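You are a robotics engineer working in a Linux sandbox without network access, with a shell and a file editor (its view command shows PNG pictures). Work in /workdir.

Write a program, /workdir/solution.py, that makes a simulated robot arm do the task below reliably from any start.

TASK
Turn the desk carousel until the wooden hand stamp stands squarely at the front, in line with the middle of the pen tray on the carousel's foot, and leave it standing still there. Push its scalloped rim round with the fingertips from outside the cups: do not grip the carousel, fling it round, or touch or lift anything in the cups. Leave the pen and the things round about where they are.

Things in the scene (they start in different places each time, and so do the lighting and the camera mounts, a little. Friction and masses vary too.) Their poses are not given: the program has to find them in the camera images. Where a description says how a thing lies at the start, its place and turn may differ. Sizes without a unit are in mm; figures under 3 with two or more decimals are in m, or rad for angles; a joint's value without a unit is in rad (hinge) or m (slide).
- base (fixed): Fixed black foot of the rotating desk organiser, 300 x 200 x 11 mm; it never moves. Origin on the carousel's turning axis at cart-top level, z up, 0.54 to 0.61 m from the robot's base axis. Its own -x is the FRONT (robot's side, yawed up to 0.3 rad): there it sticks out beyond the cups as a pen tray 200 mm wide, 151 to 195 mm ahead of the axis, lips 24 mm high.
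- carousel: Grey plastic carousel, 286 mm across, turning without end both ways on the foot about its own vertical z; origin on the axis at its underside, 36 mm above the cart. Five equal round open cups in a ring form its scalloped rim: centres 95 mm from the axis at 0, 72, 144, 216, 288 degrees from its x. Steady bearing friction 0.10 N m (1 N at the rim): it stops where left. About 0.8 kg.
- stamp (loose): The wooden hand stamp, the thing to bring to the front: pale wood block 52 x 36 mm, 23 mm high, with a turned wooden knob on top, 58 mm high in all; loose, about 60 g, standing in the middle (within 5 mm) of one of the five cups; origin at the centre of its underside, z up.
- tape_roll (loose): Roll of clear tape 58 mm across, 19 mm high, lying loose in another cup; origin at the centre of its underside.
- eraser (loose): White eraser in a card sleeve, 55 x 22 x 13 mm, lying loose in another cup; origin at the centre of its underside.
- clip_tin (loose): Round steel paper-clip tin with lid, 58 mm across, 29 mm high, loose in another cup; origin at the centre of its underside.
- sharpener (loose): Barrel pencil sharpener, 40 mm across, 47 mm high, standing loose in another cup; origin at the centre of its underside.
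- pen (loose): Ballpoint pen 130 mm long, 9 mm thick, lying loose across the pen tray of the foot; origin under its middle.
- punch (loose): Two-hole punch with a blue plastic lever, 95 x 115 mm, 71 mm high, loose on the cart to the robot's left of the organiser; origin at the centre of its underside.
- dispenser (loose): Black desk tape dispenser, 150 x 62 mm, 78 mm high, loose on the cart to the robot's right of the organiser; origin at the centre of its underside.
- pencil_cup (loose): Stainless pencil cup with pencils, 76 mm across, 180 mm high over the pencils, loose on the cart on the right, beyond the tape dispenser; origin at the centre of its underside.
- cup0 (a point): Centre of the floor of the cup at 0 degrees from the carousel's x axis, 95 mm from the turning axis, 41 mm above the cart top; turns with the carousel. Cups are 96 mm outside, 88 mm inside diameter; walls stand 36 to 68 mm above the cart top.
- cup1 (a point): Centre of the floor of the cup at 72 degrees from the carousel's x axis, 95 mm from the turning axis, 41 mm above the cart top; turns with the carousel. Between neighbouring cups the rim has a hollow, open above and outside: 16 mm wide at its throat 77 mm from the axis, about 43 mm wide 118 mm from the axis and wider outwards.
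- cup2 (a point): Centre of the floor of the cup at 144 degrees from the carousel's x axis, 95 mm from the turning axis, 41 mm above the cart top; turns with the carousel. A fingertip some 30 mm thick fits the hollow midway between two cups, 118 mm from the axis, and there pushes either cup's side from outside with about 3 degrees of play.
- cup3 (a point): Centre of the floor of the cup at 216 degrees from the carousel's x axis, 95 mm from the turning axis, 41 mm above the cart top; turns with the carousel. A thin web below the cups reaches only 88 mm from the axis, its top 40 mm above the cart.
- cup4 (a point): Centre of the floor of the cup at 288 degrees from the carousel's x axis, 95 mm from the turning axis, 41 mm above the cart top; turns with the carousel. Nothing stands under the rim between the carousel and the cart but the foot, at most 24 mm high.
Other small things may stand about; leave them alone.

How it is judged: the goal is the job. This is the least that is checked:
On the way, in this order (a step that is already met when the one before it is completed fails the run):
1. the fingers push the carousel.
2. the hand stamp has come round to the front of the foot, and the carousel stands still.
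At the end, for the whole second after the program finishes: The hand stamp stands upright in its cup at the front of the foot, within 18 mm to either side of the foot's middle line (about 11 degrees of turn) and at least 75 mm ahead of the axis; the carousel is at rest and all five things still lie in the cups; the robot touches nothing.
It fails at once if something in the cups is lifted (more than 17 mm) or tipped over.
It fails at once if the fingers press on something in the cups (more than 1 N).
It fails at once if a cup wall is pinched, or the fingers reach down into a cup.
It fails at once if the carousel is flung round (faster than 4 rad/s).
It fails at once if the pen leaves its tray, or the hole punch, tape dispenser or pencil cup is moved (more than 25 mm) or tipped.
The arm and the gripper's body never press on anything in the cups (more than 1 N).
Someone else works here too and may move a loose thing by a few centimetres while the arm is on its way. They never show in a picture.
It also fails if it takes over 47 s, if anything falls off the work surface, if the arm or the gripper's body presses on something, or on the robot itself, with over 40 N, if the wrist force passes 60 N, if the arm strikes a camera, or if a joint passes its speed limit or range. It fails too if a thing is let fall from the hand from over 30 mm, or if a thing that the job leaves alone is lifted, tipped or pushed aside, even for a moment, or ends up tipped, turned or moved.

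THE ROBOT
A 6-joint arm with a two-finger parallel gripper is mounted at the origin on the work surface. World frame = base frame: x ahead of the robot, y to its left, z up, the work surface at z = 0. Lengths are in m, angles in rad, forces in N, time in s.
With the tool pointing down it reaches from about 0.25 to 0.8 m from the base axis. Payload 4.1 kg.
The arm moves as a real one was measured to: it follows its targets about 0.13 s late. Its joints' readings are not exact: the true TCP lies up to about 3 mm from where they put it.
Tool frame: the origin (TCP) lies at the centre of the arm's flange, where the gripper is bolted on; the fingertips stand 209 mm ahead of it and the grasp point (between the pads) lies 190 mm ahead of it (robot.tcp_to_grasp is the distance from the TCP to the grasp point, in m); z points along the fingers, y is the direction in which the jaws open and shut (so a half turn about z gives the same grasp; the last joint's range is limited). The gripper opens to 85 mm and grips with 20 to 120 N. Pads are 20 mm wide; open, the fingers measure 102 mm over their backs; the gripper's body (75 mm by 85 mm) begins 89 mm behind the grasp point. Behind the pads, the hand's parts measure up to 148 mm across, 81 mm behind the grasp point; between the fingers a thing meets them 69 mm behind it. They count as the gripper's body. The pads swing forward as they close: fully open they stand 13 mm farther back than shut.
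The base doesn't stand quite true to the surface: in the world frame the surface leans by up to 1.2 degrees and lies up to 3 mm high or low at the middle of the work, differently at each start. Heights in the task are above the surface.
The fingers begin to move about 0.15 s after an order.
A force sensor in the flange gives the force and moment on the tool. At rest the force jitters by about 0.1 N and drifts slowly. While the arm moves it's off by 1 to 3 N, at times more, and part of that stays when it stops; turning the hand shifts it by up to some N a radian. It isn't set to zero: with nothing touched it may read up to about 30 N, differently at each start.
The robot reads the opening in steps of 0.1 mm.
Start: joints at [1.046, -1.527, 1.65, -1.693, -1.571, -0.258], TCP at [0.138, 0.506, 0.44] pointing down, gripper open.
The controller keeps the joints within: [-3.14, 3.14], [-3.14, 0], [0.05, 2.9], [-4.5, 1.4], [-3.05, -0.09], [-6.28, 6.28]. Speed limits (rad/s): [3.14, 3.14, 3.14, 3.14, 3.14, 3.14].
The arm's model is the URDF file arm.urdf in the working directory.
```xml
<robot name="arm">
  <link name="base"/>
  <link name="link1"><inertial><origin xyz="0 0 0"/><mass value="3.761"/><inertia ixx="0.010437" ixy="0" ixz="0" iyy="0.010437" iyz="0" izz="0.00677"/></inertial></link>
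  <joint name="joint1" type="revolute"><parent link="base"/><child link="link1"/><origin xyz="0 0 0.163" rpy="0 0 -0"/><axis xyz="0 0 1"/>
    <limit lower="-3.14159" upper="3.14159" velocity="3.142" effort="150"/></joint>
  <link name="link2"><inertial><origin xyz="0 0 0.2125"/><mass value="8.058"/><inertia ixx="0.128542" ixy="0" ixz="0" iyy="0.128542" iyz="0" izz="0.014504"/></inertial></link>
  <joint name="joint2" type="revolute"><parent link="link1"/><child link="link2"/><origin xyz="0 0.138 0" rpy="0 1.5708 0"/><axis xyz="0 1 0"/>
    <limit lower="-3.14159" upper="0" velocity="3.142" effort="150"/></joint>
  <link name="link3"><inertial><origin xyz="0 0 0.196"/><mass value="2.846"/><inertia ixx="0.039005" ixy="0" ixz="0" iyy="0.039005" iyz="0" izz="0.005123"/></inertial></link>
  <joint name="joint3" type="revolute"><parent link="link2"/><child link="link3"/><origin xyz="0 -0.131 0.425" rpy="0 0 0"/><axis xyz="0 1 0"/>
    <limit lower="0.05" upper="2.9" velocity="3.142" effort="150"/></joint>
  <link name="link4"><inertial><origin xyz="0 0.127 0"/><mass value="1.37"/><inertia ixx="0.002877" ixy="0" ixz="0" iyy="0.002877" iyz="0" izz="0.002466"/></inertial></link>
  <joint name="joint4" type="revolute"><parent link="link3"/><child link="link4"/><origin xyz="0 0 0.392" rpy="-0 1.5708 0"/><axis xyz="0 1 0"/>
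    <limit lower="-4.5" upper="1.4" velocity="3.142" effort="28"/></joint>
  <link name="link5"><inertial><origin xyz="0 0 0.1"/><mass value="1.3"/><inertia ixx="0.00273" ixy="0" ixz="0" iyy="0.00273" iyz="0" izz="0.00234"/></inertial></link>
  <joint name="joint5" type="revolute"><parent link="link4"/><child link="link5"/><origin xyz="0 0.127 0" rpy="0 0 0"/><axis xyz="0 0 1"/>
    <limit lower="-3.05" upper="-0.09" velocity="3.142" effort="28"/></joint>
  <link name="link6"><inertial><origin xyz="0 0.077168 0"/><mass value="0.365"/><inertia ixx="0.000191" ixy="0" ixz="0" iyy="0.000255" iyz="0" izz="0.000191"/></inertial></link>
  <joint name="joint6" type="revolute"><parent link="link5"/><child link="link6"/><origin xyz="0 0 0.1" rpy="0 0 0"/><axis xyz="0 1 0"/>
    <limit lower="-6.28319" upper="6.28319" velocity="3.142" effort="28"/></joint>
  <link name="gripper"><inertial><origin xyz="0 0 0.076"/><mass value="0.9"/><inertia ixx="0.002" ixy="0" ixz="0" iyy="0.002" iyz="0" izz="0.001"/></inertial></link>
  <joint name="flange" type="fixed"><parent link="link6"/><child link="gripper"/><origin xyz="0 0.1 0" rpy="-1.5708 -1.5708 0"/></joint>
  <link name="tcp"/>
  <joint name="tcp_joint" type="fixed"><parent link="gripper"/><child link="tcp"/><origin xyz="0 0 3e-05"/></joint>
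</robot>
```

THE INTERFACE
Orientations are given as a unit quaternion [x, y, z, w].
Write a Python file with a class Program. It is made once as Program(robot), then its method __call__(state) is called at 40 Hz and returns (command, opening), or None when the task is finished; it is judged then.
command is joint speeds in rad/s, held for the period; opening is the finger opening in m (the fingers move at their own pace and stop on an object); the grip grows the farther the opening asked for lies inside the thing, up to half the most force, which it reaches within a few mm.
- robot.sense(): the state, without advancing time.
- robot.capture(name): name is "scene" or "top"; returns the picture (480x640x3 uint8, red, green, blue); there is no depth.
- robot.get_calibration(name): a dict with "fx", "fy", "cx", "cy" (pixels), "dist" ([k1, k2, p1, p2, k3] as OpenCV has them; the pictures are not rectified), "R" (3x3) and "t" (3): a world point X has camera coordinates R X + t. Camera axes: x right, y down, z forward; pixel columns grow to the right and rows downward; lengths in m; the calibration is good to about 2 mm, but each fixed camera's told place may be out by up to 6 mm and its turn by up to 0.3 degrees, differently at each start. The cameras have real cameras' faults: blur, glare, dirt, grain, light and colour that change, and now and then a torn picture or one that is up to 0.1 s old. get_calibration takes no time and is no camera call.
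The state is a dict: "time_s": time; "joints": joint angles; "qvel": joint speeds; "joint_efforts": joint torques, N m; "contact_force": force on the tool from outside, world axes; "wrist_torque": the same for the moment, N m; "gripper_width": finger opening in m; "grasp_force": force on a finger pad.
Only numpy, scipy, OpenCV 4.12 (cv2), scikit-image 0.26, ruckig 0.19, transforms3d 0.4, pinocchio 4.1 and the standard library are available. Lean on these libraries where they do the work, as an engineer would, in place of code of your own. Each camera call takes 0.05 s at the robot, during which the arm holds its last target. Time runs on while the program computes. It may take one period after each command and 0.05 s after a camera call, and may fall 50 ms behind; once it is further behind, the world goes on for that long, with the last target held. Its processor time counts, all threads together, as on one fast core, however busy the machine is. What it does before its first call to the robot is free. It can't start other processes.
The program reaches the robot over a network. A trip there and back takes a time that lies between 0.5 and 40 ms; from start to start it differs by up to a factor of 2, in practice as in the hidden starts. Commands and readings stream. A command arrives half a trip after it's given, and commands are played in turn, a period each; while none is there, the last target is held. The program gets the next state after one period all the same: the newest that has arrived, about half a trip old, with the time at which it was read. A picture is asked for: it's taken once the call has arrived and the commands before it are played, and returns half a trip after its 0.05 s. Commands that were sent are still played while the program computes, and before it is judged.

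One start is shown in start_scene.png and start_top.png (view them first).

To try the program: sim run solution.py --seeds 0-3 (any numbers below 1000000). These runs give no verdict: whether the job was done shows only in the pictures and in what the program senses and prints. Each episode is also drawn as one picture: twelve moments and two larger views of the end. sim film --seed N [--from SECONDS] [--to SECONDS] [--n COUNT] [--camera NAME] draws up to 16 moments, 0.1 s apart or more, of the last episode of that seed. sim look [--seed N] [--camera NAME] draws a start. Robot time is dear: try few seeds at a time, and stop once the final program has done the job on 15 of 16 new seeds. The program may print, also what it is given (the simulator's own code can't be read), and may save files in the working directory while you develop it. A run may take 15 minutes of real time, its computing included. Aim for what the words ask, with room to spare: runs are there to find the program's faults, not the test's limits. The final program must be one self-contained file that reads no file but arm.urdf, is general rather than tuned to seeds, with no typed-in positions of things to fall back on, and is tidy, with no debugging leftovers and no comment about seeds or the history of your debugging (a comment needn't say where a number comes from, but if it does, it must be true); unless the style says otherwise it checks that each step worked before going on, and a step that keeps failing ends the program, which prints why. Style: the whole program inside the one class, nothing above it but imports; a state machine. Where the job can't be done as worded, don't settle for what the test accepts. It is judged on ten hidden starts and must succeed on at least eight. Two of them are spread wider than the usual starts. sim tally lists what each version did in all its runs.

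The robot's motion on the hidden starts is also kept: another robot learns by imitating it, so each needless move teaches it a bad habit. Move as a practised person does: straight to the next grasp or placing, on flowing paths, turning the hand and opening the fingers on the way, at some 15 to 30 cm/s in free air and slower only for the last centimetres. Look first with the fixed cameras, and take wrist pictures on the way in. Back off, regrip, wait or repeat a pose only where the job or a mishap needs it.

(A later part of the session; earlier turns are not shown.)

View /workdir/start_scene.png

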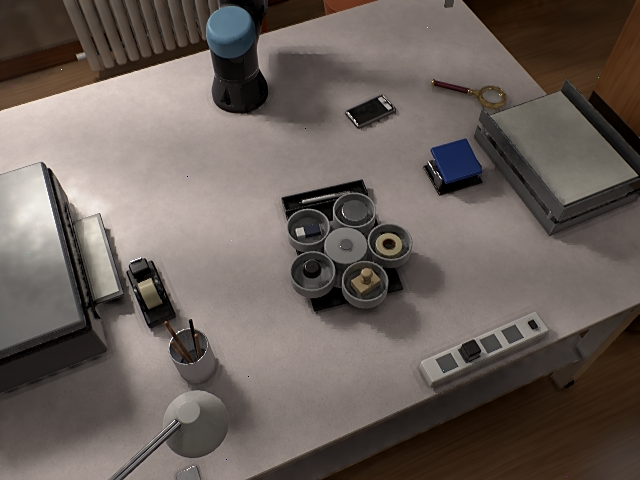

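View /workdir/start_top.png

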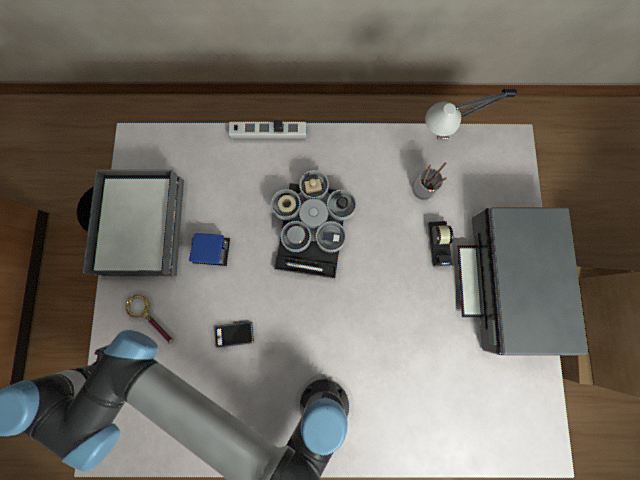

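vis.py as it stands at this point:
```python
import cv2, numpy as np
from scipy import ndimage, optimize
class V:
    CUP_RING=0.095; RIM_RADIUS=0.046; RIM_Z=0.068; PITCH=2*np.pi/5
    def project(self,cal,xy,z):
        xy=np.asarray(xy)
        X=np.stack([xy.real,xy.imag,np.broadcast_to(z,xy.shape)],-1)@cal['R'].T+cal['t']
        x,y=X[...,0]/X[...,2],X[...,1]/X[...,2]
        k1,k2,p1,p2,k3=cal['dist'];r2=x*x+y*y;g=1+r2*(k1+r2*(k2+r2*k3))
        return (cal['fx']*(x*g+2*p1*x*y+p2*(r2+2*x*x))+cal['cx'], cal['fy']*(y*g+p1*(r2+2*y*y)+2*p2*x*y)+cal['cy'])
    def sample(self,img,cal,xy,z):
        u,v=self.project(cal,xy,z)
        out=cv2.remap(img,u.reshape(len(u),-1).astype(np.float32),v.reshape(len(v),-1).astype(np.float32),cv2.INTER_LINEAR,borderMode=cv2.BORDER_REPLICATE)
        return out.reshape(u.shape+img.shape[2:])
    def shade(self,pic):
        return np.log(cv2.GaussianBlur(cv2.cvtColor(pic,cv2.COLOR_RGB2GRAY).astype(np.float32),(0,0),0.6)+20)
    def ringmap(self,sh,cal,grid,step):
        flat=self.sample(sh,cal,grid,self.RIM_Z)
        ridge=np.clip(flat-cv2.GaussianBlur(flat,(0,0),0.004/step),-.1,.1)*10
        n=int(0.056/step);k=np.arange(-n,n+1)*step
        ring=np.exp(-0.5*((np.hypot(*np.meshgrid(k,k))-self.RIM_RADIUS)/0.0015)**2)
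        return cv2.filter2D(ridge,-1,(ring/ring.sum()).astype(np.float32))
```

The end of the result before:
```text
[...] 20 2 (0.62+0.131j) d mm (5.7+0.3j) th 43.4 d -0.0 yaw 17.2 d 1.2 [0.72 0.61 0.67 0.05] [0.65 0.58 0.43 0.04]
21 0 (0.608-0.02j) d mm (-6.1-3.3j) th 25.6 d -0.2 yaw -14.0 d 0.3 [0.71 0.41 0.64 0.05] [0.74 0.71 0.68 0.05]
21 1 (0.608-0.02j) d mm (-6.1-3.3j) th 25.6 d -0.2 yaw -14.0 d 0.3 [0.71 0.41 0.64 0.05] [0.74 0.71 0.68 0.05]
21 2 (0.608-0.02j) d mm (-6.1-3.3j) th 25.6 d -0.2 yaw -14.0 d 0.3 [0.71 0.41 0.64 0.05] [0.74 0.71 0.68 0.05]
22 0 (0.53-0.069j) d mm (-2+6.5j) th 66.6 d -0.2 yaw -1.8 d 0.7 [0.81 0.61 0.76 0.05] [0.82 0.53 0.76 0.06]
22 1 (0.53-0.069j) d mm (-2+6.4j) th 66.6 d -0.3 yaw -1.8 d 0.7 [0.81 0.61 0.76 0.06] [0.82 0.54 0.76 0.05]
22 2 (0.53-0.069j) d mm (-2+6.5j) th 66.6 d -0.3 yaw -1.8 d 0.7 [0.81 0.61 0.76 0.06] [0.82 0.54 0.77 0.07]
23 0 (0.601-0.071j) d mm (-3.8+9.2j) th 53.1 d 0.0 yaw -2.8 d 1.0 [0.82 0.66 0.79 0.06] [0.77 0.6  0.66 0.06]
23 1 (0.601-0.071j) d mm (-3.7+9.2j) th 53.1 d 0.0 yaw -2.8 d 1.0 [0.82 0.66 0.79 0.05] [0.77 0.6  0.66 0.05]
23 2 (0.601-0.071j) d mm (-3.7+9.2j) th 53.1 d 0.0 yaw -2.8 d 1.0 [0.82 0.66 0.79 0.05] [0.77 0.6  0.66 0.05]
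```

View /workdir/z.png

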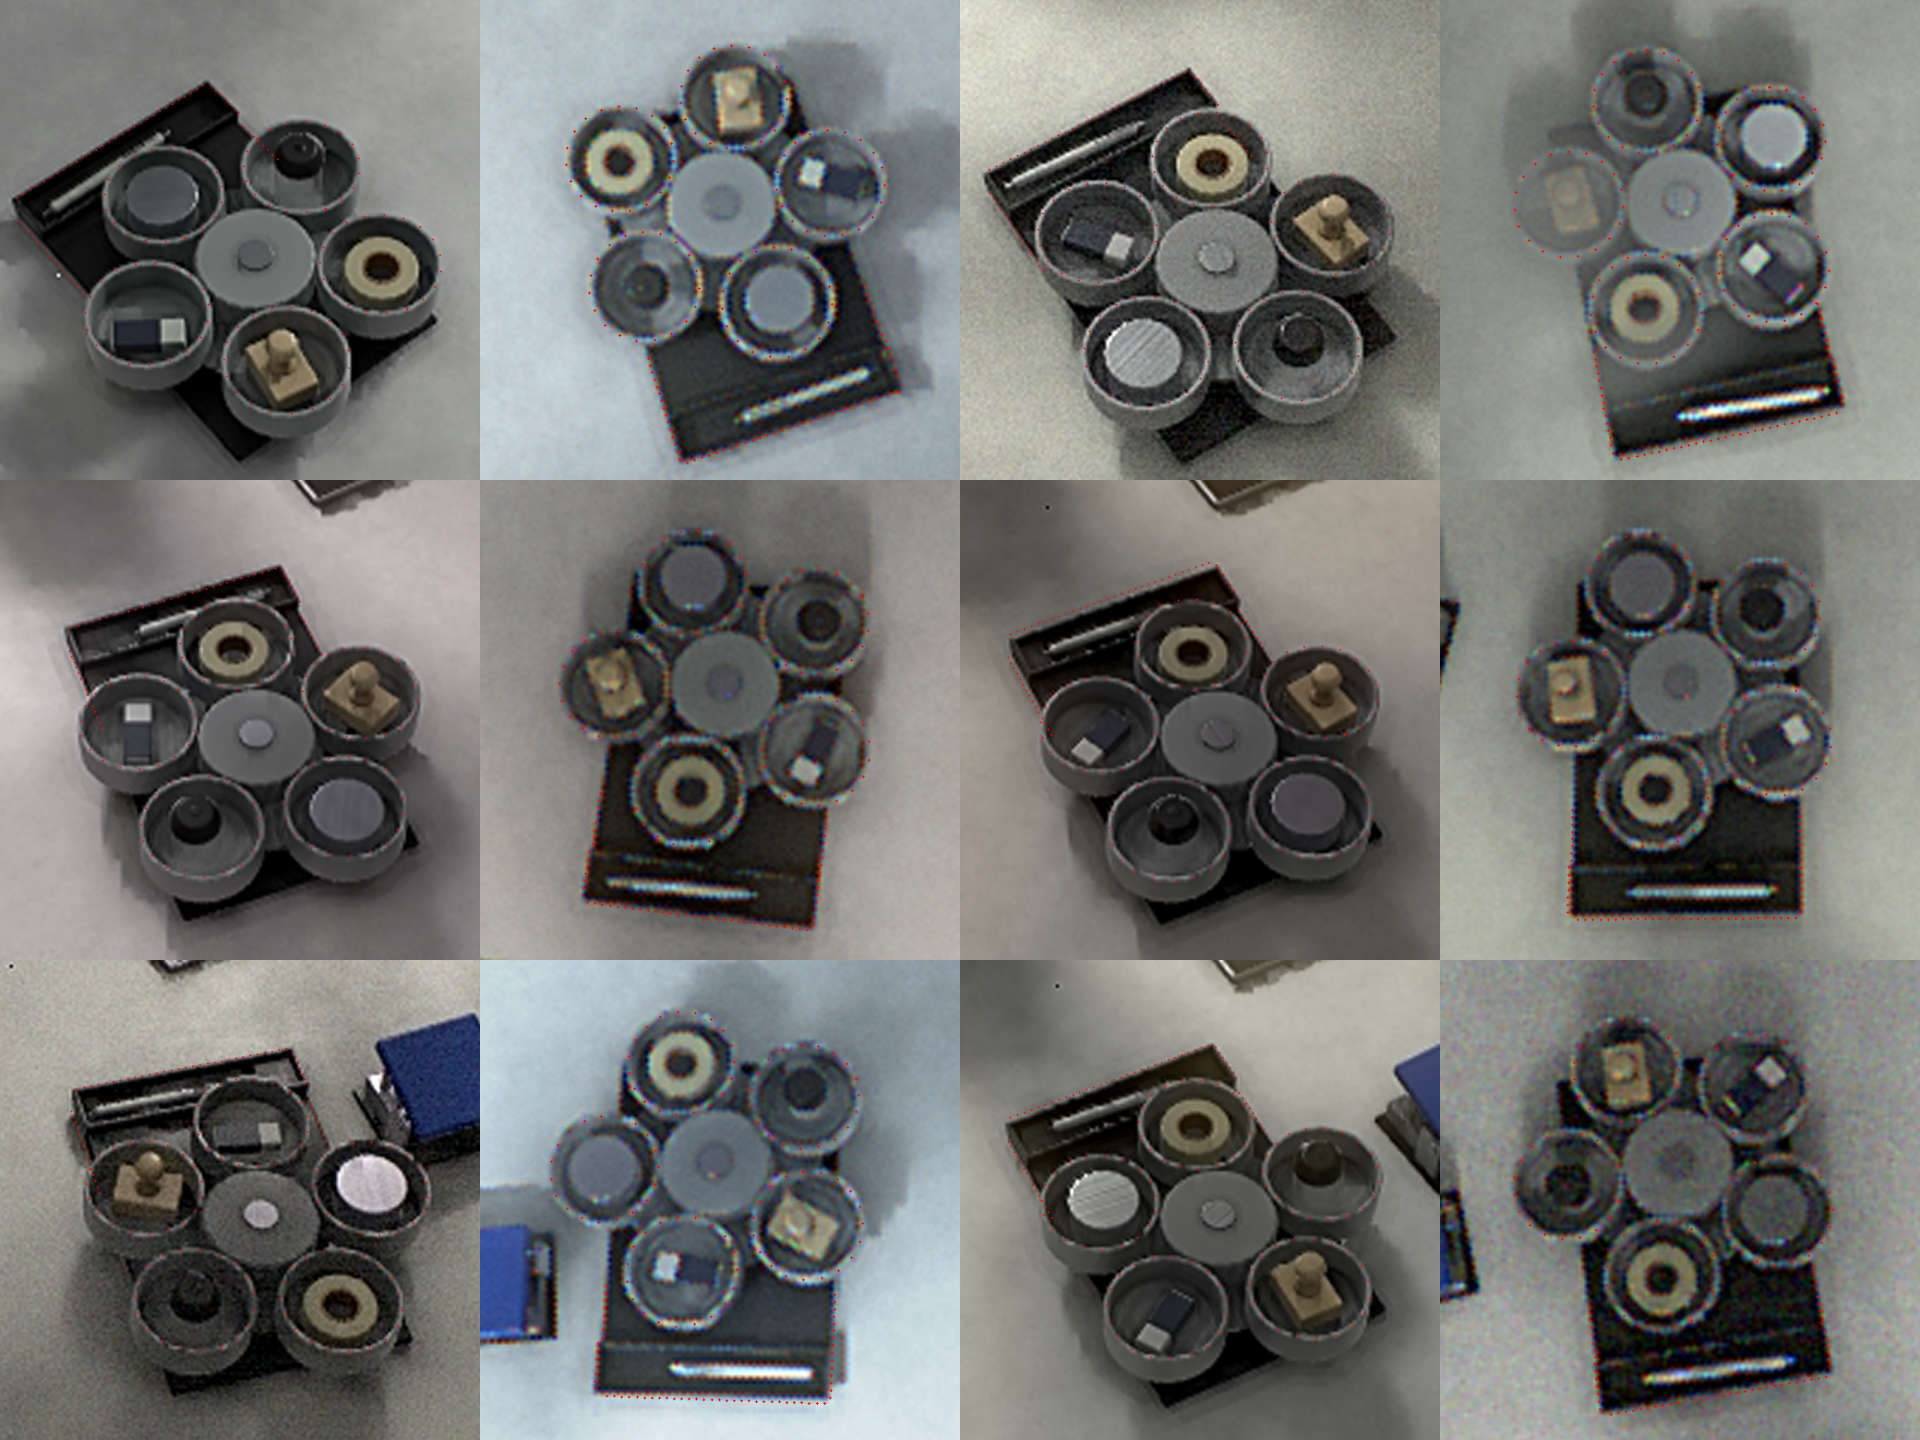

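```bash
cd /workdir; cat > t2.py <<'E'
import pickle
from vis import *
v=V();T=[];np.set_printoptions(linewidth=200,suppress=True)
k=np.arange(-.042,.0421,.0015);G=k[:,None]+1j*k[None];disc=abs(G)<.040
for f,j,o in pickle.load(open('res.pkl','rb')):
    if j:continue
    d=pickle.load(open(f,'rb'));out=[];offs=[]
    for n,(ax,th,*_) in zip(('scene','top'),o):
        pic=d[n][0].astype(np.float32);cal=d[n+'_cal']
        grey=np.median(v.sample(pic,cal,ax+G,.068)[(abs(G)>.02)&disc],0)
        cs=ax+.095*np.exp(1j*(th+v.PITCH*np.arange(5)))
        P=v.sample(pic,cal,cs[:,None,None]+G,.064)/grey
        warm=np.clip(P[...,0]-P[...,2],0,None)*disc
        row=[];cen=[]
        for w,p in zip(warm,P):
            w=cv2.GaussianBlur(w,(0,0),1);top=np.percentile(w[disc],90)
            m=(w>.5*top)
            mf=ndimage.binary_fill_holes(m);c=G[mf].mean() if mf.any() else 0;cen.append(c)
            col=p[m].mean(0)
            core=np.median(p[abs(G-c)<.009][:,1])/col[1]
            row.append((top,(col[0]-col[1])/(col[0]-col[2]),core))
        row=np.array(row);a=np.argsort(-row[:,0]);two=sorted(a[:2],key=lambda i:-row[i,1])
        out.append(np.round(np.r_[row[two[0]],row[two[1]],row[a[2],0]],2));offs.append(cen[two[0]]*1e3)
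        T.append(cv2.resize(np.clip(P[two[0]][...,::-1]*130,0,255).astype(np.uint8),(150,150)))
        c=cen[two[0]]/.0015*150/57;cv2.circle(T[-1],(round(74.5+c.imag),round(74.5+c.real)),2,(0,0,255),-1)
    print(*out,np.round(offs,1))
cv2.imwrite('z.png',cv2.vconcat([cv2.hconcat(T[i:i+12]) for i in range(0,48,12)]))
E
python t2.py
```

View /workdir/z.png

```text
[0.38 0.4  0.63 0.31 0.31 0.15 0.01] [0.41 0.42 1.05 0.33 0.32 0.29 0.07] [ 1. -4.1j -2.7-3.9j]
[0.35 0.41 0.56 0.32 0.33 0.27 0.03] [0.17 0.44 1.04 0.28 0.35 0.43 0.08] [3. -0.2j 2.8-1.8j]
[0.39 0.43 0.62 0.31 0.31 0.21 0.03] [0.45 0.43 1.18 0.34 0.3  0.32 0.13] [1.1+1.2j 1.1-0.2j]
[0.43 0.43 0.57 0.33 0.33 0.08 0.08] [0.47 0.44 0.85 0.34 0.31 0.25 0.1 ] [3. +1.6j 2.1+0.2j]
[0.35 0.41 0.53 0.29 0.27 0.26 0.05] [0.47 0.4  1.04 0.39 0.35 0.34 0.08] [-2.4+4.4j -0.6+4.5j]
[0.39 0.4  0.65 0.34 0.3  0.31 0.13] [0.49 0.44 1.04 0.37 0.35 0.19 0.13] [-2.6-0.3j -3.8+0.2j]
[0.33 0.42 0.61 0.29 0.28 0.26 0.01] [0.36 0.4  1.05 0.32 0.29 0.28 0.08] [0.2+3.8j 2.7+1.5j]
[0.39 0.41 0.58 0.3  0.29 0.25 0.03] [0.43 0.4  1.06 0.34 0.32 0.25 0.12] [-1. -3.1j -3.4-1.5j]
[0.32 0.43 0.54 0.26 0.32 0.32 0.02] [0.32 0.36 0.19 0.34 0.34 1.14 0.11] [0.3-4.6j 0.6+1.7j]
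[0.32 0.42 0.52 0.26 0.3  0.27 0.02] [0.39 0.39 1.07 0.31 0.31 0.28 0.1 ] [ 0.4+0.3j -0.4+1.5j]
[0.35 0.42 0.46 0.26 0.33 0.23 0.02] [0.36 0.41 1.07 0.26 0.35 0.38 0.07] [ 0.9-2.9j -0.3-2.9j]
[0.41 0.41 0.59 0.26 0.3  0.14 0.01] [0.47 0.42 1.19 0.28 0.3  0.2  0.08] [-4.4+2.8j -3.7+3.2j]
[0.3  0.43 0.68 0.21 0.29 0.51 0.03] [0.36 0.42 1.21 0.32 0.34 0.26 0.09] [-0.2-3.6j  1. -3.j ]
[0.23 0.41 0.61 0.19 0.32 0.23 0.03] [0.44 0.41 1.19 0.36 0.36 0.25 0.11] [-1.9+0.1j -3.9+0.8j]
[0.34 0.39 0.6  0.31 0.28 0.31 0.04] [0.4  0.43 1.   0.35 0.32 0.24 0.09] [-0.5-0.6j -0.2-2.4j]
[0.42 0.42 0.52 0.29 0.31 0.25 0.02] [0.49 0.42 1.09 0.34 0.3  0.27 0.11] [1.4+2.j  2.5+1.8j]
[0.33 0.4  0.61 0.24 0.27 0.42 0.03] [0.45 0.42 0.98 0.38 0.32 0.21 0.1 ] [4.4+2.2j 2.9+2.5j]
[0.34 0.41 0.63 0.27 0.29 0.29 0.02] [0.4  0.39 1.15 0.32 0.29 0.27 0.09] [1. +3.2j 0.9+2.6j]
[0.32 0.41 0.55 0.2  0.32 0.29 0.06] [0.37 0.4  1.19 0.28 0.32 0.28 0.07] [-1.3-2.8j  0.5+0.3j]
[0.39 0.4  0.64 0.29 0.28 0.35 0.02] [0.45 0.42 1.   0.33 0.31 0.14 0.08] [-2. +0.j  -4.4+0.7j]
[0.47 0.4  0.65 0.37 0.3  0.22 0.04] [0.49 0.43 1.12 0.43 0.33 0.34 0.08] [1.4-3.5j 1.7-2.7j]
[0.24 0.39 0.65 0.23 0.26 0.41 0.05] [0.43 0.4  1.04 0.33 0.31 0.34 0.08] [-0.3-4.7j -0.9-3.1j]
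[0.42 0.41 0.73 0.3  0.31 0.22 0.14] [0.4  0.41 1.07 0.29 0.32 0.24 0.08] [1.1-0.7j 0.7+3.9j]
[0.35 0.39 0.54 0.28 0.3  0.22 0.02] [0.4  0.39 1.03 0.33 0.32 0.46 0.11] [3.1+1.7j 0.7+1.8j]
/workdir/t2.py:19: RuntimeWarning: Mean of empty slice.
  col=p[m].mean(0)
numpy/_core/_methods.py:136: RuntimeWarning: invalid value encountered in divide
  ret = um.true_divide(
```

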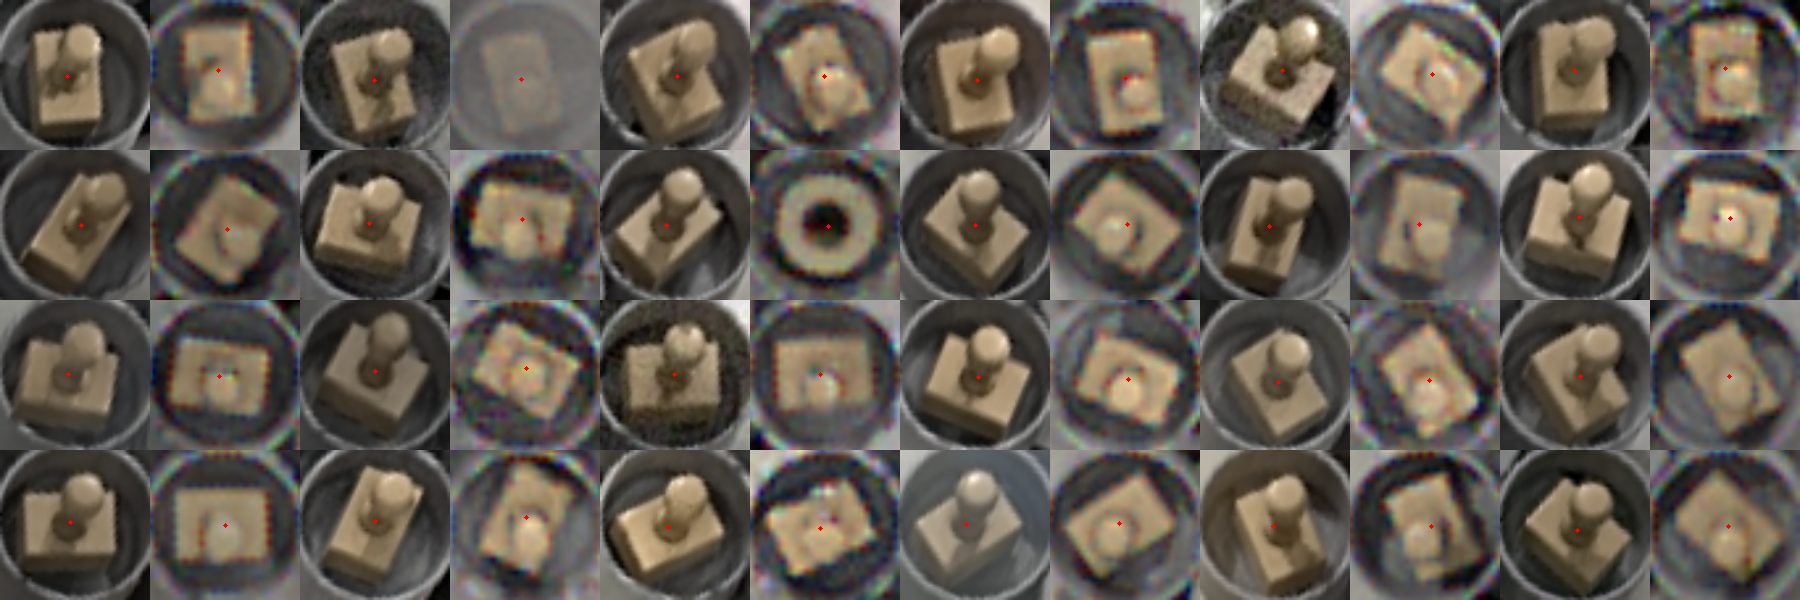

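```bash
cd /workdir; cat > solution.py <<'E'
import cv2
import numpy as np
import pinocchio as pin
import ruckig
from scipy import ndimage, optimize


class Program:
    """Turns the desk carousel until the hand stamp stands at the front of the foot.

    The shut fingertips go into a hollow between two cups and walk the rim round in one arc.
    States: look -> approach -> enter -> sweep -> trim -> withdraw -> verify. A mishap leads
    through withdraw and verify to a new approach.

    Points in the horizontal plane are complex numbers x + iy. Bearings are world angles about
    the carousel's axis. The hand points down; its heading is the direction of its x axis.
    """

    PERIOD = 0.025
    CAMERAS = ("scene", "top")

    # The organiser.
    PITCH = 2 * np.pi / 5
    CUP_RING = 0.095
    CUP_RADIUS = 0.048
    RIM_RADIUS = 0.046
    RIM_Z = 0.068
    STAMP_BLOCK_Z = 0.064
    FOOT_HALF_WIDTH = 0.100
    FOOT_Z = 0.011
    TRAY_NEAR, TRAY_FAR, TRAY_Z = 0.151, 0.195, 0.024

    # The hand, and where its tips go.
    TIP_LENGTH = 0.209
    OPENING = 0.002
    TIP_CORNER = -0.010 + 0.0095j    # inner leading corner: radial + i tangential
    ENTRY_RADIUS = 0.130
    PUSH_RADIUS = 0.120
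    PUSH_Z = 0.050
    ENTRY_Z = 0.100
    CLEAR_Z = 0.125
    CROSSING_Z = 0.170

    # Speeds, m/s along the approach and rad/s about the axis.
    TRAVEL_SPEED = 0.28
    ENTRY_SPEED = 0.10
    SWEEP_RATE = 1.5
    TRIM_RATE = 0.25
    TRIM_ARC = np.radians(12)        # the slow end of the push
    TRIM_LOOK_ARC = np.radians(9)    # what is left of it when its picture is taken

    # Checks.
    MAP_STEP = 0.002
    MIN_RIM_SCORE = 0.38
    MIN_FOOT_SCORE = 0.15
    MIN_STAMP_SCORE = 2.2
    SIDE_TOLERANCE = 0.007
    FORCE_LIMIT = 12.0
    MAX_LOOKS = 6
    MAX_PUSHES = 4
    LAST_START_S = 35.0

    def __init__(self, robot):
        self.model = pin.buildModelFromUrdf("arm.urdf")
        self.data = self.model.createData()
        self.tcp = self.model.getFrameId("tcp")
        self.robot = robot
        self.calibration = {name: robot.get_calibration(name) for name in self.CAMERAS}

        self.state = self.look
        self.sensed = robot.sense()
        self.joints = np.array(self.sensed["joints"])     # where the commands have put the target
        self.tip, self.heading = self.hand_pose(self.joints)
        self.opening = self.sensed["gripper_width"]
        self.resting_force = None
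        self.failed_looks = 0
        self.pushes = 0

    def __call__(self, state):
        self.sensed = state
        self.state = self.state()
        if self.state is None:
            return None
        joints = self.solve_joints(self.tip, self.heading)
        speeds = (joints - self.joints) / self.PERIOD
        self.joints = joints
        return speeds, self.opening

    # ---- States: each does one period's work and returns the next state, or None to end ----

    def look(self):
        """Find the axis, the foot's front and the stamp with both cameras."""
        problem = self.survey()
        if problem:
            return self.look_again(self.look, problem)
        return self.start_push()

    def approach(self):
        """Curve over to the hollow and down towards it, shutting and turning the hand."""
        arrived = self.advance()
        u = np.interp(self.motion.current_position[0], self.path_length, self.path_u)
        start, corner, end = self.path
        self.tip = (1 - u) ** 2 * start + 2 * u * (1 - u) * corner + u ** 2 * end
        share = self.motion.current_position[0] / self.path_length[-1]
        self.heading = self.first_heading + self.heading_turn * share ** 2 * (3 - 2 * share)
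        if not arrived:
            return self.approach

        self.start_polar_motion()
        planned = self.cup
        if not self.track(planned) or abs(self.cup - planned) > np.radians(3):
            return self.start_withdraw("the hollow is not seen where it was")
        self.resting_force = self.tool_force()
        self.motion.target_position = [self.ENTRY_RADIUS, self.hollow, self.PUSH_Z]
        return self.enter

    def enter(self):
        """Lower the fingertips into the hollow, touching nothing."""
        if self.blocked():
            return self.start_withdraw("the fingers met something on the way down")
        self.advance_polar()
        if self.tip[2] > self.PUSH_Z + 0.006:
            return self.enter

        self.goal = self.hollow + self.direction * self.play() + self.turn_left()
        trim_start = self.goal - self.direction * self.TRIM_ARC
        if self.direction * (trim_start - self.hollow) < self.TRIM_ARC:
            return self.start_trim()
        self.motion.target_position = [self.PUSH_RADIUS, trim_start, self.PUSH_Z]
        self.motion.target_velocity = [0, self.direction * self.TRIM_RATE, 0]
        return self.sweep

    def sweep(self):
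        """Push the cup ahead of the fingers most of the way round."""
        if self.blocked():
            return self.start_withdraw("the carousel does not turn freely")
        self.advance_polar()
        to_go = self.direction * (self.goal - self.motion.current_position[1])
        return self.sweep if to_go > self.TRIM_ARC + self.TRIM_RATE * self.PERIOD else self.start_trim()

    def trim(self):
        """Push slowly to the end, which one picture on the way sets."""
        if self.blocked():
            return self.start_withdraw("the carousel does not turn freely")
        finger = self.finger_bearing()
        pushed = finger - self.hollow - self.direction * self.play()
        if (not self.trimmed and self.direction * pushed > np.radians(4)
                and self.direction * (self.goal - finger) < self.TRIM_LOOK_ARC):
            self.trimmed = True
            if self.track(self.first_cup + pushed):
                goal = finger + self.turn_left()
                if abs(goal - self.goal) > self.TRIM_ARC:
                    return self.start_withdraw("the carousel has not followed the fingers")
                self.goal = goal
                self.motion.target_position = [self.PUSH_RADIUS, goal, self.PUSH_Z]
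        if self.advance_polar():
            self.cup += self.turn_left()
            return self.start_withdraw()
        return self.trim

    def withdraw(self):
        """Ease back off the cup and rise out of the hollow."""
        arrived = self.advance_polar()
        clear = self.hand_pose(self.sensed["joints"])[0][2] > self.CLEAR_Z - 0.005
        return self.verify if arrived and clear else self.withdraw

    def verify(self):
        """End if the stamp is seen at the front; push again if it is not there."""
        if not self.relocate():
            return self.look_again(self.verify, "the stamp is not seen in any cup")
        side = self.stamp_place().imag
        if abs(side) < self.SIDE_TOLERANCE and abs(self.turn_left()) < np.pi / 2:
            print(f"Done: the stamp stands at the front, {abs(side) * 1000:.1f} mm from the middle line.")
            return None
        print(f"The stamp is {np.degrees(abs(self.turn_left())):.0f} degrees from the front.")
        return self.start_push()

    # ---- Transitions ----

    def look_again(self, state, problem):
        self.failed_looks += 1
        if self.failed_looks < self.MAX_LOOKS:
            return state
        print(f"Giving up: {problem}.")
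        return None

    def start_push(self):
        """Choose the hollow and lay the approach to it."""
        if self.pushes >= self.MAX_PUSHES or self.sensed["time_s"] > self.LAST_START_S:
            print(f"Giving up: the stamp is not at the front after {self.pushes} pushes.")
            return None
        self.pushes += 1
        self.failed_looks = 0
        turn = self.turn_left()
        self.direction = 1 if turn > 0 else -1
        self.first_cup = self.cup

        # From these three hollows the hand ends without hiding the stamp from the scene camera.
        # Take the one whose arc lies front left: near the arm, far from the tall pencil cup.
        hollows = self.cup + self.PITCH * np.array([0.5, -0.5, -1.5])
        off_centre = self.wrap(hollows + turn / 2 - (self.front - np.radians(40)))
        self.hollow = hollows[np.argmin(np.abs(off_centre))]

        # The jaws lie along the rim, so the back of one finger does the pushing.
        self.first_heading = self.heading
        self.heading_turn = self.wrap(2 * (self.hollow - self.heading)) / 2
        self.opening = self.OPENING

        entry = self.axis + self.ENTRY_RADIUS * np.exp(1j * self.hollow)
        self.path = np.array([self.tip,
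                              [entry.real, entry.imag, max(self.tip[2], self.CROSSING_Z)],
                              [entry.real, entry.imag, self.ENTRY_Z]])
        self.path_u = np.linspace(0, 1, 400)
        u = self.path_u[:, None]
        points = np.hstack([(1 - u) ** 2, 2 * u * (1 - u), u ** 2]) @ self.path
        self.path_length = np.r_[0, np.cumsum(np.linalg.norm(np.diff(points, axis=0), axis=1))]

        # On a short path the turn of the hand sets the pace.
        speed = min(self.TRAVEL_SPEED, self.path_length[-1] / max(abs(self.heading_turn), 0.1))
        self.entry_speed = min(self.ENTRY_SPEED, speed)
        self.start_motion([0], [0], [speed], [0.6], [3.0])
        self.motion.target_position = [self.path_length[-1]]
        self.motion.target_velocity = [self.entry_speed]
        return self.approach

    def start_polar_motion(self):
        """From here on the tips move in radius, bearing and height about the axis."""
        self.heading_offset = self.heading - self.hollow
        self.start_motion([self.ENTRY_RADIUS, self.hollow, self.tip[2]], [0, 0, -self.entry_speed],
                          [0.03, self.SWEEP_RATE, self.ENTRY_SPEED], [0.2, 2.0, 0.6], [2.0, 10.0, 5.0])

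    def start_trim(self):
        self.trimmed = False
        self.motion.target_position = [self.PUSH_RADIUS, self.goal, self.PUSH_Z]
        self.motion.target_velocity = [0, 0, 0]
        self.motion.max_velocity = [0.03, self.TRIM_RATE, self.ENTRY_SPEED]
        return self.trim

    def start_withdraw(self, mishap=None):
        if mishap:
            print(f"Backing out: {mishap}.")
        radius, bearing, _ = self.motion.current_position
        if mishap:
            bearing = self.finger_bearing()
        self.motion.target_position = [radius, bearing - self.direction * np.radians(3), self.CLEAR_Z]
        self.motion.target_velocity = [0, 0, 0]
        self.motion.max_velocity = [0.03, self.SWEEP_RATE, 0.18]
        return self.withdraw

    # ---- Geometry of the push ----

    @staticmethod
    def wrap(angle):
        return (angle + np.pi) % (2 * np.pi) - np.pi

    def stamp_place(self):
        """The stamp seen from the axis: ahead along the foot's middle line + i beside it."""
        return (self.CUP_RING + self.stamp_offset) * np.exp(1j * (self.cup - self.front))

    def turn_left(self):
        """The shorter turn that brings the stamp onto the middle line at the front."""
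        return -np.angle(self.stamp_place())

    def play(self):
        """The angle from the middle of the hollow to where the finger meets a cup."""
        corner = self.PUSH_RADIUS + self.TIP_CORNER
        to_cup = np.arccos((abs(corner) ** 2 + self.CUP_RING ** 2 - self.CUP_RADIUS ** 2)
                           / (2 * abs(corner) * self.CUP_RING))
        return self.PITCH / 2 - to_cup - np.angle(corner)

    def finger_bearing(self):
        """The measured bearing of the tips, on the same turn as the commanded one."""
        tip, _ = self.hand_pose(self.sensed["joints"])
        commanded = self.motion.current_position[1]
        return commanded + self.wrap(np.angle(complex(*tip[:2]) - self.axis) - commanded)

    # ---- Arm ----

    def flange(self, joints):
        pin.framesForwardKinematics(self.model, self.data, np.asarray(joints))
        return self.data.oMf[self.tcp]

    def hand_pose(self, joints):
        flange = self.flange(joints)
        rotation = flange.rotation
        return flange.translation + self.TIP_LENGTH * rotation[:, 2], np.arctan2(rotation[1, 0], rotation[0, 0])

    def solve_joints(self, tip, heading):
        c, s = np.cos(heading), np.sin(heading)
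        wanted = pin.SE3(np.array([[c, s, 0], [s, -c, 0], [0, 0, -1]]), tip + [0, 0, self.TIP_LENGTH])
        joints = self.joints.copy()
        for _ in range(3):
            error = pin.log6(self.flange(joints).actInv(wanted)).vector
            joints += np.linalg.solve(pin.computeFrameJacobian(self.model, self.data, joints, self.tcp), error)
        return joints

    def start_motion(self, position, velocity, max_velocity, max_acceleration, max_jerk):
        axes = len(position)
        self.generator = ruckig.Ruckig(axes, self.PERIOD)
        self.step = ruckig.OutputParameter(axes)
        self.motion = ruckig.InputParameter(axes)
        self.motion.synchronization = ruckig.Synchronization.No
        self.motion.current_position = position
        self.motion.current_velocity = velocity
        self.motion.max_velocity = max_velocity
        self.motion.max_acceleration = max_acceleration
        self.motion.max_jerk = max_jerk

    def advance(self):
        """Move on by one period; True once the target is reached."""
        result = self.generator.update(self.motion, self.step)
        self.step.pass_to_input(self.motion)
        return result == ruckig.Result.Finished

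    def advance_polar(self):
        arrived = self.advance()
        radius, bearing, height = self.motion.current_position
        place = self.axis + radius * np.exp(1j * bearing)
        self.tip = np.array([place.real, place.imag, height])
        self.heading = bearing + self.heading_offset
        return arrived

    def tool_force(self):
        return self.flange(self.sensed["joints"]).rotation.T @ self.sensed["contact_force"]

    def blocked(self):
        """True if the force rises well above the sensor's slowly shifting offset."""
        extra = self.tool_force() - self.resting_force
        self.resting_force += 0.03 * extra
        return np.linalg.norm(extra) > self.FORCE_LIMIT

    # ---- Vision ----

    def survey(self):
        """Measure the organiser in both cameras; returns what is wrong, if anything.

        Each camera keeps its own axis, so that its mounting error drops out of later angles.
        """
        pictures = {name: self.robot.capture(name) for name in self.CAMERAS}
        x = np.arange(0.28, 0.82, self.MAP_STEP)
        y = np.arange(-0.48, 0.48, self.MAP_STEP)
        grid = x[:, None] + 1j * y
        self.seen_axis, phases, fronts = {}, [], []
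        for name, picture in pictures.items():
            shade = self.shade(picture)
            axis, phase, rim_score = self.find_cups(self.rim_map(name, shade, grid), grid)
            if rim_score < self.MIN_RIM_SCORE:
                return f"the {name} camera does not show the cups"
            front, foot_score = self.find_front(name, shade, axis)
            self.seen_axis[name] = axis
            phases.append(phase)
            if foot_score > self.MIN_FOOT_SCORE:
                fronts.append(front)

        axes = list(self.seen_axis.values())
        phase_gap = self.wrap(5 * (phases[1] - phases[0])) / 5
        if abs(axes[0] - axes[1]) > 0.028 or abs(phase_gap) > np.radians(3):
            return "the cameras disagree about the carousel"
        if not fronts or np.ptp(fronts) > np.radians(3):
            return "the foot's outline is not clear"
        self.axis, self.front = np.mean(axes), np.mean(fronts)

        cups = phases[0] + phase_gap / 2 + self.PITCH * np.arange(5)
        views = [[self.inspect_cup(name, pictures[name], cup) for cup in cups] for name in self.CAMERAS]
        scores = np.mean([[score for score, _ in view] for view in views], axis=0)
        second, best = np.argsort(scores)[-2:]
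        if scores[best] < self.MIN_STAMP_SCORE or scores[best] - scores[second] < 0.25:
            return "no cup clearly holds the stamp"
        offsets = [view[best][1] for view in views if view[best][1] is not None]
        self.cup = cups[best]
        self.stamp_offset = np.mean(offsets) if offsets else 0j
        return None

    def track(self, expected):
        """Measure the stamp's cup, which is within half a pitch of the bearing expected."""
        for name in self.CAMERAS:
            picture = self.robot.capture(name)
            cup = self.find_turn(name, picture, expected)
            if cup is not None:
                self.note_stamp(cup, *self.inspect_cup(name, picture, cup))
                return True
        return False

    def relocate(self):
        """Measure the stamp's cup, looking in all five."""
        for name in self.CAMERAS:
            picture = self.robot.capture(name)
            cup = self.find_turn(name, picture, self.cup)
            if cup is None:
                continue
            found = [(bearing, *self.inspect_cup(name, picture, bearing))
                     for bearing in cup + self.PITCH * np.arange(-2, 3)]
            cup, score, offset = max(found, key=lambda item: item[1])
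            if score > self.MIN_STAMP_SCORE:
                self.note_stamp(cup, score, offset)
                return True
        return False

    def note_stamp(self, cup, score, offset):
        self.cup = cup
        if score > self.MIN_STAMP_SCORE and offset is not None:
            self.stamp_offset = offset

    def sample(self, name, image, points, height):
        """The image's values at world points (an array of two or more dimensions)."""
        cal = self.calibration[name]
        world = np.stack([points.real, points.imag, np.broadcast_to(height, points.shape)], axis=-1)
        seen = world.reshape(len(points), -1, 3) @ np.asarray(cal["R"]).T + cal["t"]
        x, y = seen[..., 0] / seen[..., 2], seen[..., 1] / seen[..., 2]
        k1, k2, p1, p2, k3 = cal["dist"]
        r2 = x * x + y * y
        radial = 1 + r2 * (k1 + r2 * (k2 + r2 * k3))
        u = cal["fx"] * (x * radial + 2 * p1 * x * y + p2 * (r2 + 2 * x * x)) + cal["cx"]
        v = cal["fy"] * (y * radial + 2 * p2 * x * y + p1 * (r2 + 2 * y * y)) + cal["cy"]
        values = cv2.remap(image, u.astype(np.float32), v.astype(np.float32), cv2.INTER_LINEAR,
                           borderMode=cv2.BORDER_REPLICATE)
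        return values.reshape(points.shape + image.shape[2:])

    @staticmethod
    def square_grid(half_width, step):
        count = round(half_width / step)
        ticks = np.arange(-count, count + 1) * step
        return ticks[:, None] + 1j * ticks

    @staticmethod
    def shade(picture):
        """Log brightness, in which contrasts hardly depend on the light."""
        grey = cv2.cvtColor(picture, cv2.COLOR_RGB2GRAY).astype(np.float32)
        return np.log(cv2.GaussianBlur(grey, (0, 0), 0.6) + 20)

    def rim_map(self, name, shade, grid):
        """For each grid point, how well a thin bright cup rim is centred on it (at most 1)."""
        flat = self.sample(name, shade, grid, self.RIM_Z)
        ridges = np.clip(10 * (flat - cv2.GaussianBlur(flat, (0, 0), 0.004 / self.MAP_STEP)), -1, 1)
        distance = np.abs(self.square_grid(0.056, self.MAP_STEP))
        ring = np.exp(-0.5 * ((distance - self.RIM_RADIUS) / 0.0015) ** 2)
        return cv2.filter2D(ridges, -1, (ring / ring.sum()).astype(np.float32))

    def cup_centres(self, phase):
        return self.CUP_RING * np.exp(1j * np.add.outer(phase, self.PITCH * np.arange(5)))

    def rim_score(self, spline, grid, axis, phase):
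        cells = (axis + self.cup_centres(phase) - grid[0, 0]) / self.MAP_STEP
        return ndimage.map_coordinates(spline, [cells.real, cells.imag], prefilter=False).mean(axis=-1)

    def find_cups(self, rims, grid):
        """Fit the ring of five rims: axis, bearing of one cup, score."""
        margin = int(self.CUP_RING / self.MAP_STEP) + 2
        rows, columns = np.array(rims.shape) - 2 * margin
        candidates = []
        for phase in np.arange(0, self.PITCH, np.radians(1.5)):
            shifts = np.round(self.cup_centres(phase) / self.MAP_STEP) + margin * (1 + 1j)
            total = sum(rims[int(s.real):, int(s.imag):][:rows, :columns] for s in shifts)
            row, column = np.unravel_index(total.argmax(), total.shape)
            axis = grid[row + margin, column + margin]
            candidates.append((total[row, column], axis.real, axis.imag, phase * self.CUP_RING))

        spline = ndimage.spline_filter(rims)
        start = np.array(max(candidates)[1:])
        simplex = start + self.MAP_STEP * np.vstack([np.zeros(3), np.eye(3)])
        fit = optimize.minimize(
            lambda p: -self.rim_score(spline, grid, complex(p[0], p[1]), p[2] / self.CUP_RING), start,
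            method="Nelder-Mead", options={"initial_simplex": simplex, "xatol": 1e-4, "fatol": 1e-3})
        return complex(*fit.x[:2]), fit.x[2] / self.CUP_RING, -fit.fun

    def find_turn(self, name, picture, near):
        """The bearing of the cup nearest to `near`, or None if the rims do not show."""
        axis = self.seen_axis[name]
        grid = axis + self.square_grid(0.16, self.MAP_STEP)
        spline = ndimage.spline_filter(self.rim_map(name, self.shade(picture), grid))
        phases = near + self.PITCH * np.linspace(-0.5, 0.5, 721)
        scores = self.rim_score(spline, grid, axis, phases)
        return phases[scores.argmax()] if scores.max() > self.MIN_RIM_SCORE else None

    def find_front(self, name, shade, axis):
        """Fit the dark outline of the foot's front part: bearing of its middle line, score."""
        side = np.linspace(0.10, self.TRAY_FAR - 0.005, 16)
        across = np.linspace(-0.95, 0.95, 32) * self.FOOT_HALF_WIDTH
        edges = [(self.TRAY_FAR + 1j * across, 1, np.linspace(-0.006, 0.006, 9)),
                 (side + 1j * self.FOOT_HALF_WIDTH, 1j, np.linspace(-0.001, 0.001, 3)),
                 (side - 1j * self.FOOT_HALF_WIDTH, -1j, np.linspace(-0.001, 0.001, 3))]
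        bearings = np.pi + np.radians(np.arange(-50, 50, 0.25))
        turn = np.exp(1j * bearings)[:, None, None]
        cal = self.calibration[name]
        camera = complex(*(-np.asarray(cal["R"]).T @ cal["t"])[:2])
        scores = 0
        for edge, outward, slack in edges:
            points = axis + turn * (edge + outward * slack[:, None])
            normal = turn * outward
            # A wall that faces the camera meets the table in the picture at its lower edge.
            facing = ((camera - points) / normal).real > 0
            height = np.where(facing, 0, np.where(edge.real > self.TRAY_NEAR, self.TRAY_Z, self.FOOT_Z))
            contrast = (self.sample(name, shade, points + 0.003 * normal, height)
                        - self.sample(name, shade, points - 0.003 * normal, height))
            scores = scores + np.clip(contrast, -1, 1.5).mean(axis=2).max(axis=1) / len(edges)
        return bearings[scores.argmax()], scores.max()

    def inspect_cup(self, name, picture, bearing):
        """How like the stamp a cup's content is, and its offset in the cup if it shows whole.

        Only the stamp and the tape are warm in colour. The stamp is the redder of the two, and
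        its middle is solid where the tape has a dark hole. The offset is radial + i tangential.
        """
        step = 0.0015
        grid = self.square_grid(0.042, step)
        inside = np.abs(grid) < 0.040
        axis = self.seen_axis[name]
        hub = self.sample(name, picture, axis + grid, self.RIM_Z)[inside & (np.abs(grid) > 0.02)]
        points = axis + (self.CUP_RING + grid) * np.exp(1j * bearing)
        colours = self.sample(name, picture, points, self.STAMP_BLOCK_Z) / np.maximum(np.median(hub, axis=0), 1)
        warmth = cv2.GaussianBlur(np.maximum(colours[..., 0] - colours[..., 2], 0) * inside, (0, 0), 1)
        level = np.percentile(warmth[inside], 90)
        if level < 0.15:
            return 0.0, None
        warm = warmth > level / 2
        blob = ndimage.binary_fill_holes(warm)
        centre = grid[blob].mean()
        red, green, blue = colours[warm].mean(axis=0)
        redness = (red - green) / (red - blue)
        solidity = np.median(colours[np.abs(grid - centre) < 0.009, 1]) / green
        score = 5 * min(redness, 0.45) + min(solidity, 1.0)
        whole = 0.0016 < blob.sum() * step ** 2 < 0.0034
        return score, centre if whole else None
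E
cat > t3.py <<'E'
import pickle,glob,time,numpy as np
from solution import Program
np.set_printoptions(linewidth=200,suppress=True,precision=2)
class R:
    def __init__(s,d):s.d=d
    def get_calibration(s,n):return s.d[n+'_cal']
    def sense(s):return s.d['st']
    def capture(s,n):return s.d[n][1]
for i,f in enumerate(sorted(glob.glob('data/g_*.pkl'))):
    d=pickle.load(open(f,'rb'));p=Program(R(d));t=time.process_time();e=p.survey();t=time.process_time()-t
    fr=[p.find_front(n,p.shade(d[n][1]),p.seen_axis[n]) for n in p.CAMERAS]
    sc=[np.array([p.inspect_cup(n,d[n][1],p.cup+k*p.PITCH)[0] for k in range(5)]) for n in p.CAMERAS]
    of=[p.inspect_cup(n,d[n][1],p.cup)[1] is not None for n in p.CAMERAS]
    t2=time.process_time();p.track(p.cup);t2=time.process_time()-t2
    print(i,e,'%.2f %.3f'%(t,t2),'turn %.0f'%np.degrees(p.turn_left()),'dfront %.2f'%np.degrees(fr[0][0]-fr[1][0]),np.array([fr[0][1],fr[1][1]]),*sc,of)
print(np.degrees(p.play()),p.heading)
E
python t3.py
```

```text
0 None 0.23 0.012 turn -153 dfront -0.75 [0.96 0.67] [2.6  1.65 0.   0.   0.  ] [3.09 1.84 0.   0.   0.  ] [True, True]
1 None 0.27 0.010 turn 104 dfront 0.75 [0.81 0.79] [2.73 1.94 0.   0.   0.  ] [3.25 2.28 0.   0.   0.  ] [True, True]
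2 None 0.24 0.014 turn 84 dfront 0.25 [0.98 0.83] [2.74 1.72 0.   0.   0.  ] [3.17 1.93 0.   0.   0.  ] [True, True]
3 None 0.24 0.013 turn 88 dfront 0.25 [0.82 0.92] [2.72 1.71 0.   0.   0.  ] [2.97 1.67 0.   0.   0.  ] [True, True]
4 None 0.22 0.011 turn -55 dfront 1.25 [0.85 0.69] [2.49 0.   1.87 0.   0.  ] [3.02 0.   2.09 0.   0.  ] [True, True]
5 None 0.20 0.011 turn 160 dfront 0.00 [0.79 1.07] [2.66 0.   1.75 0.   0.  ] [3.13 0.   1.53 0.   0.  ] [True, True]
6 None 0.20 0.010 turn 93 dfront 0.50 [0.83 0.96] [2.68 0.   0.   0.   1.66] [2.98 0.   0.   0.   1.64] [True, True]
7 None 0.18 0.010 turn -133 dfront 0.00 [1.   0.92] [2.62 1.73 0.   0.   0.  ] [2.96 1.73 0.   0.   0.  ] [True, True]
8 None 0.19 0.009 turn 54 dfront 0.00 [0.92 0.89] [2.53 0.   0.   1.74 0.  ] [2.83 0.   0.   2.04 0.  ] [True, True]
9 None 0.20 0.014 turn -92 dfront 0.00 [0.94 0.83] [2.69 0.   1.84 0.   0.  ] [2.95 0.   1.83 0.   0.  ] [True, True]
10 None 0.19 0.010 turn 97 dfront 0.25 [1.02 0.61] [2.59 0.   0.   1.87 0.  ] [2.83 0.   0.   2.28 0.  ] [True, True]
11 None 0.21 0.012 turn -82 dfront 0.50 [0.92 0.94] [2.7  0.   0.   1.73 0.  ] [3.04 0.   0.   1.56 0.  ] [True, True]
12 None 0.18 0.012 turn -77 dfront 0.75 [0.67 0.84] [2.74 1.86 0.   0.   0.  ] [3.12 2.   0.   0.   0.  ] [True, True]
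13 None 0.21 0.009 turn -59 dfront 0.25 [0.75 0.78] [2.7  0.   0.   1.92 0.  ] [3.17 0.   0.   1.78 0.  ] [True, True]
14 None 0.21 0.013 turn 122 dfront -0.25 [0.93 0.85] [2.59 1.85 0.   0.   0.  ] [3.02 1.66 0.   0.   0.  ] [True, True]
15 None 0.23 0.011 turn -140 dfront 0.00 [0.81 0.81] [2.57 0.   0.   0.   1.79] [3.07 0.   0.   0.   1.7 ] [True, True]
16 None 0.20 0.013 turn -134 dfront -0.25 [0.58 0.78] [2.68 0.   1.9  0.   0.  ] [2.75 0.   1.43 0.   0.  ] [True, True]
17 None 0.21 0.011 turn 110 dfront 0.50 [1.01 1.01] [2.68 0.   1.74 0.   0.  ] [2.94 0.   1.71 0.   0.  ] [True, True]
18 None 0.22 0.012 turn 161 dfront -0.25 [0.58 1.01] [2.62 0.   1.96 0.   0.  ] [3.05 0.   1.97 0.   0.  ] [True, True]
19 None 0.20 0.012 turn 169 dfront 0.25 [0.85 0.8 ] [2.69 1.8  0.   0.   0.  ] [3.11 1.68 0.   0.   0.  ] [True, True]
20 None 0.25 0.012 turn -64 dfront 0.25 [0.9  0.92] [2.72 0.   1.83 0.   0.  ] [3.23 0.   2.2  0.   0.  ] [True, True]
21 None 0.18 0.014 turn -77 dfront -0.25 [0.43 0.91] [2.83 1.95 0.   0.   0.  ] [2.99 1.88 0.   0.   0.  ] [True, True]
22 None 0.18 0.012 turn -105 dfront 0.25 [0.54 0.64] [2.81 1.8  0.   0.   0.  ] [3.1  1.93 0.   0.   0.  ] [True, True]
23 None 0.20 0.011 turn 125 dfront 0.50 [0.98 0.82] [2.58 1.84 0.   0.   0.  ] [3.05 2.14 0.   0.   0.  ] [True, True]
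5.418432741454207 1.3039956747690047
```

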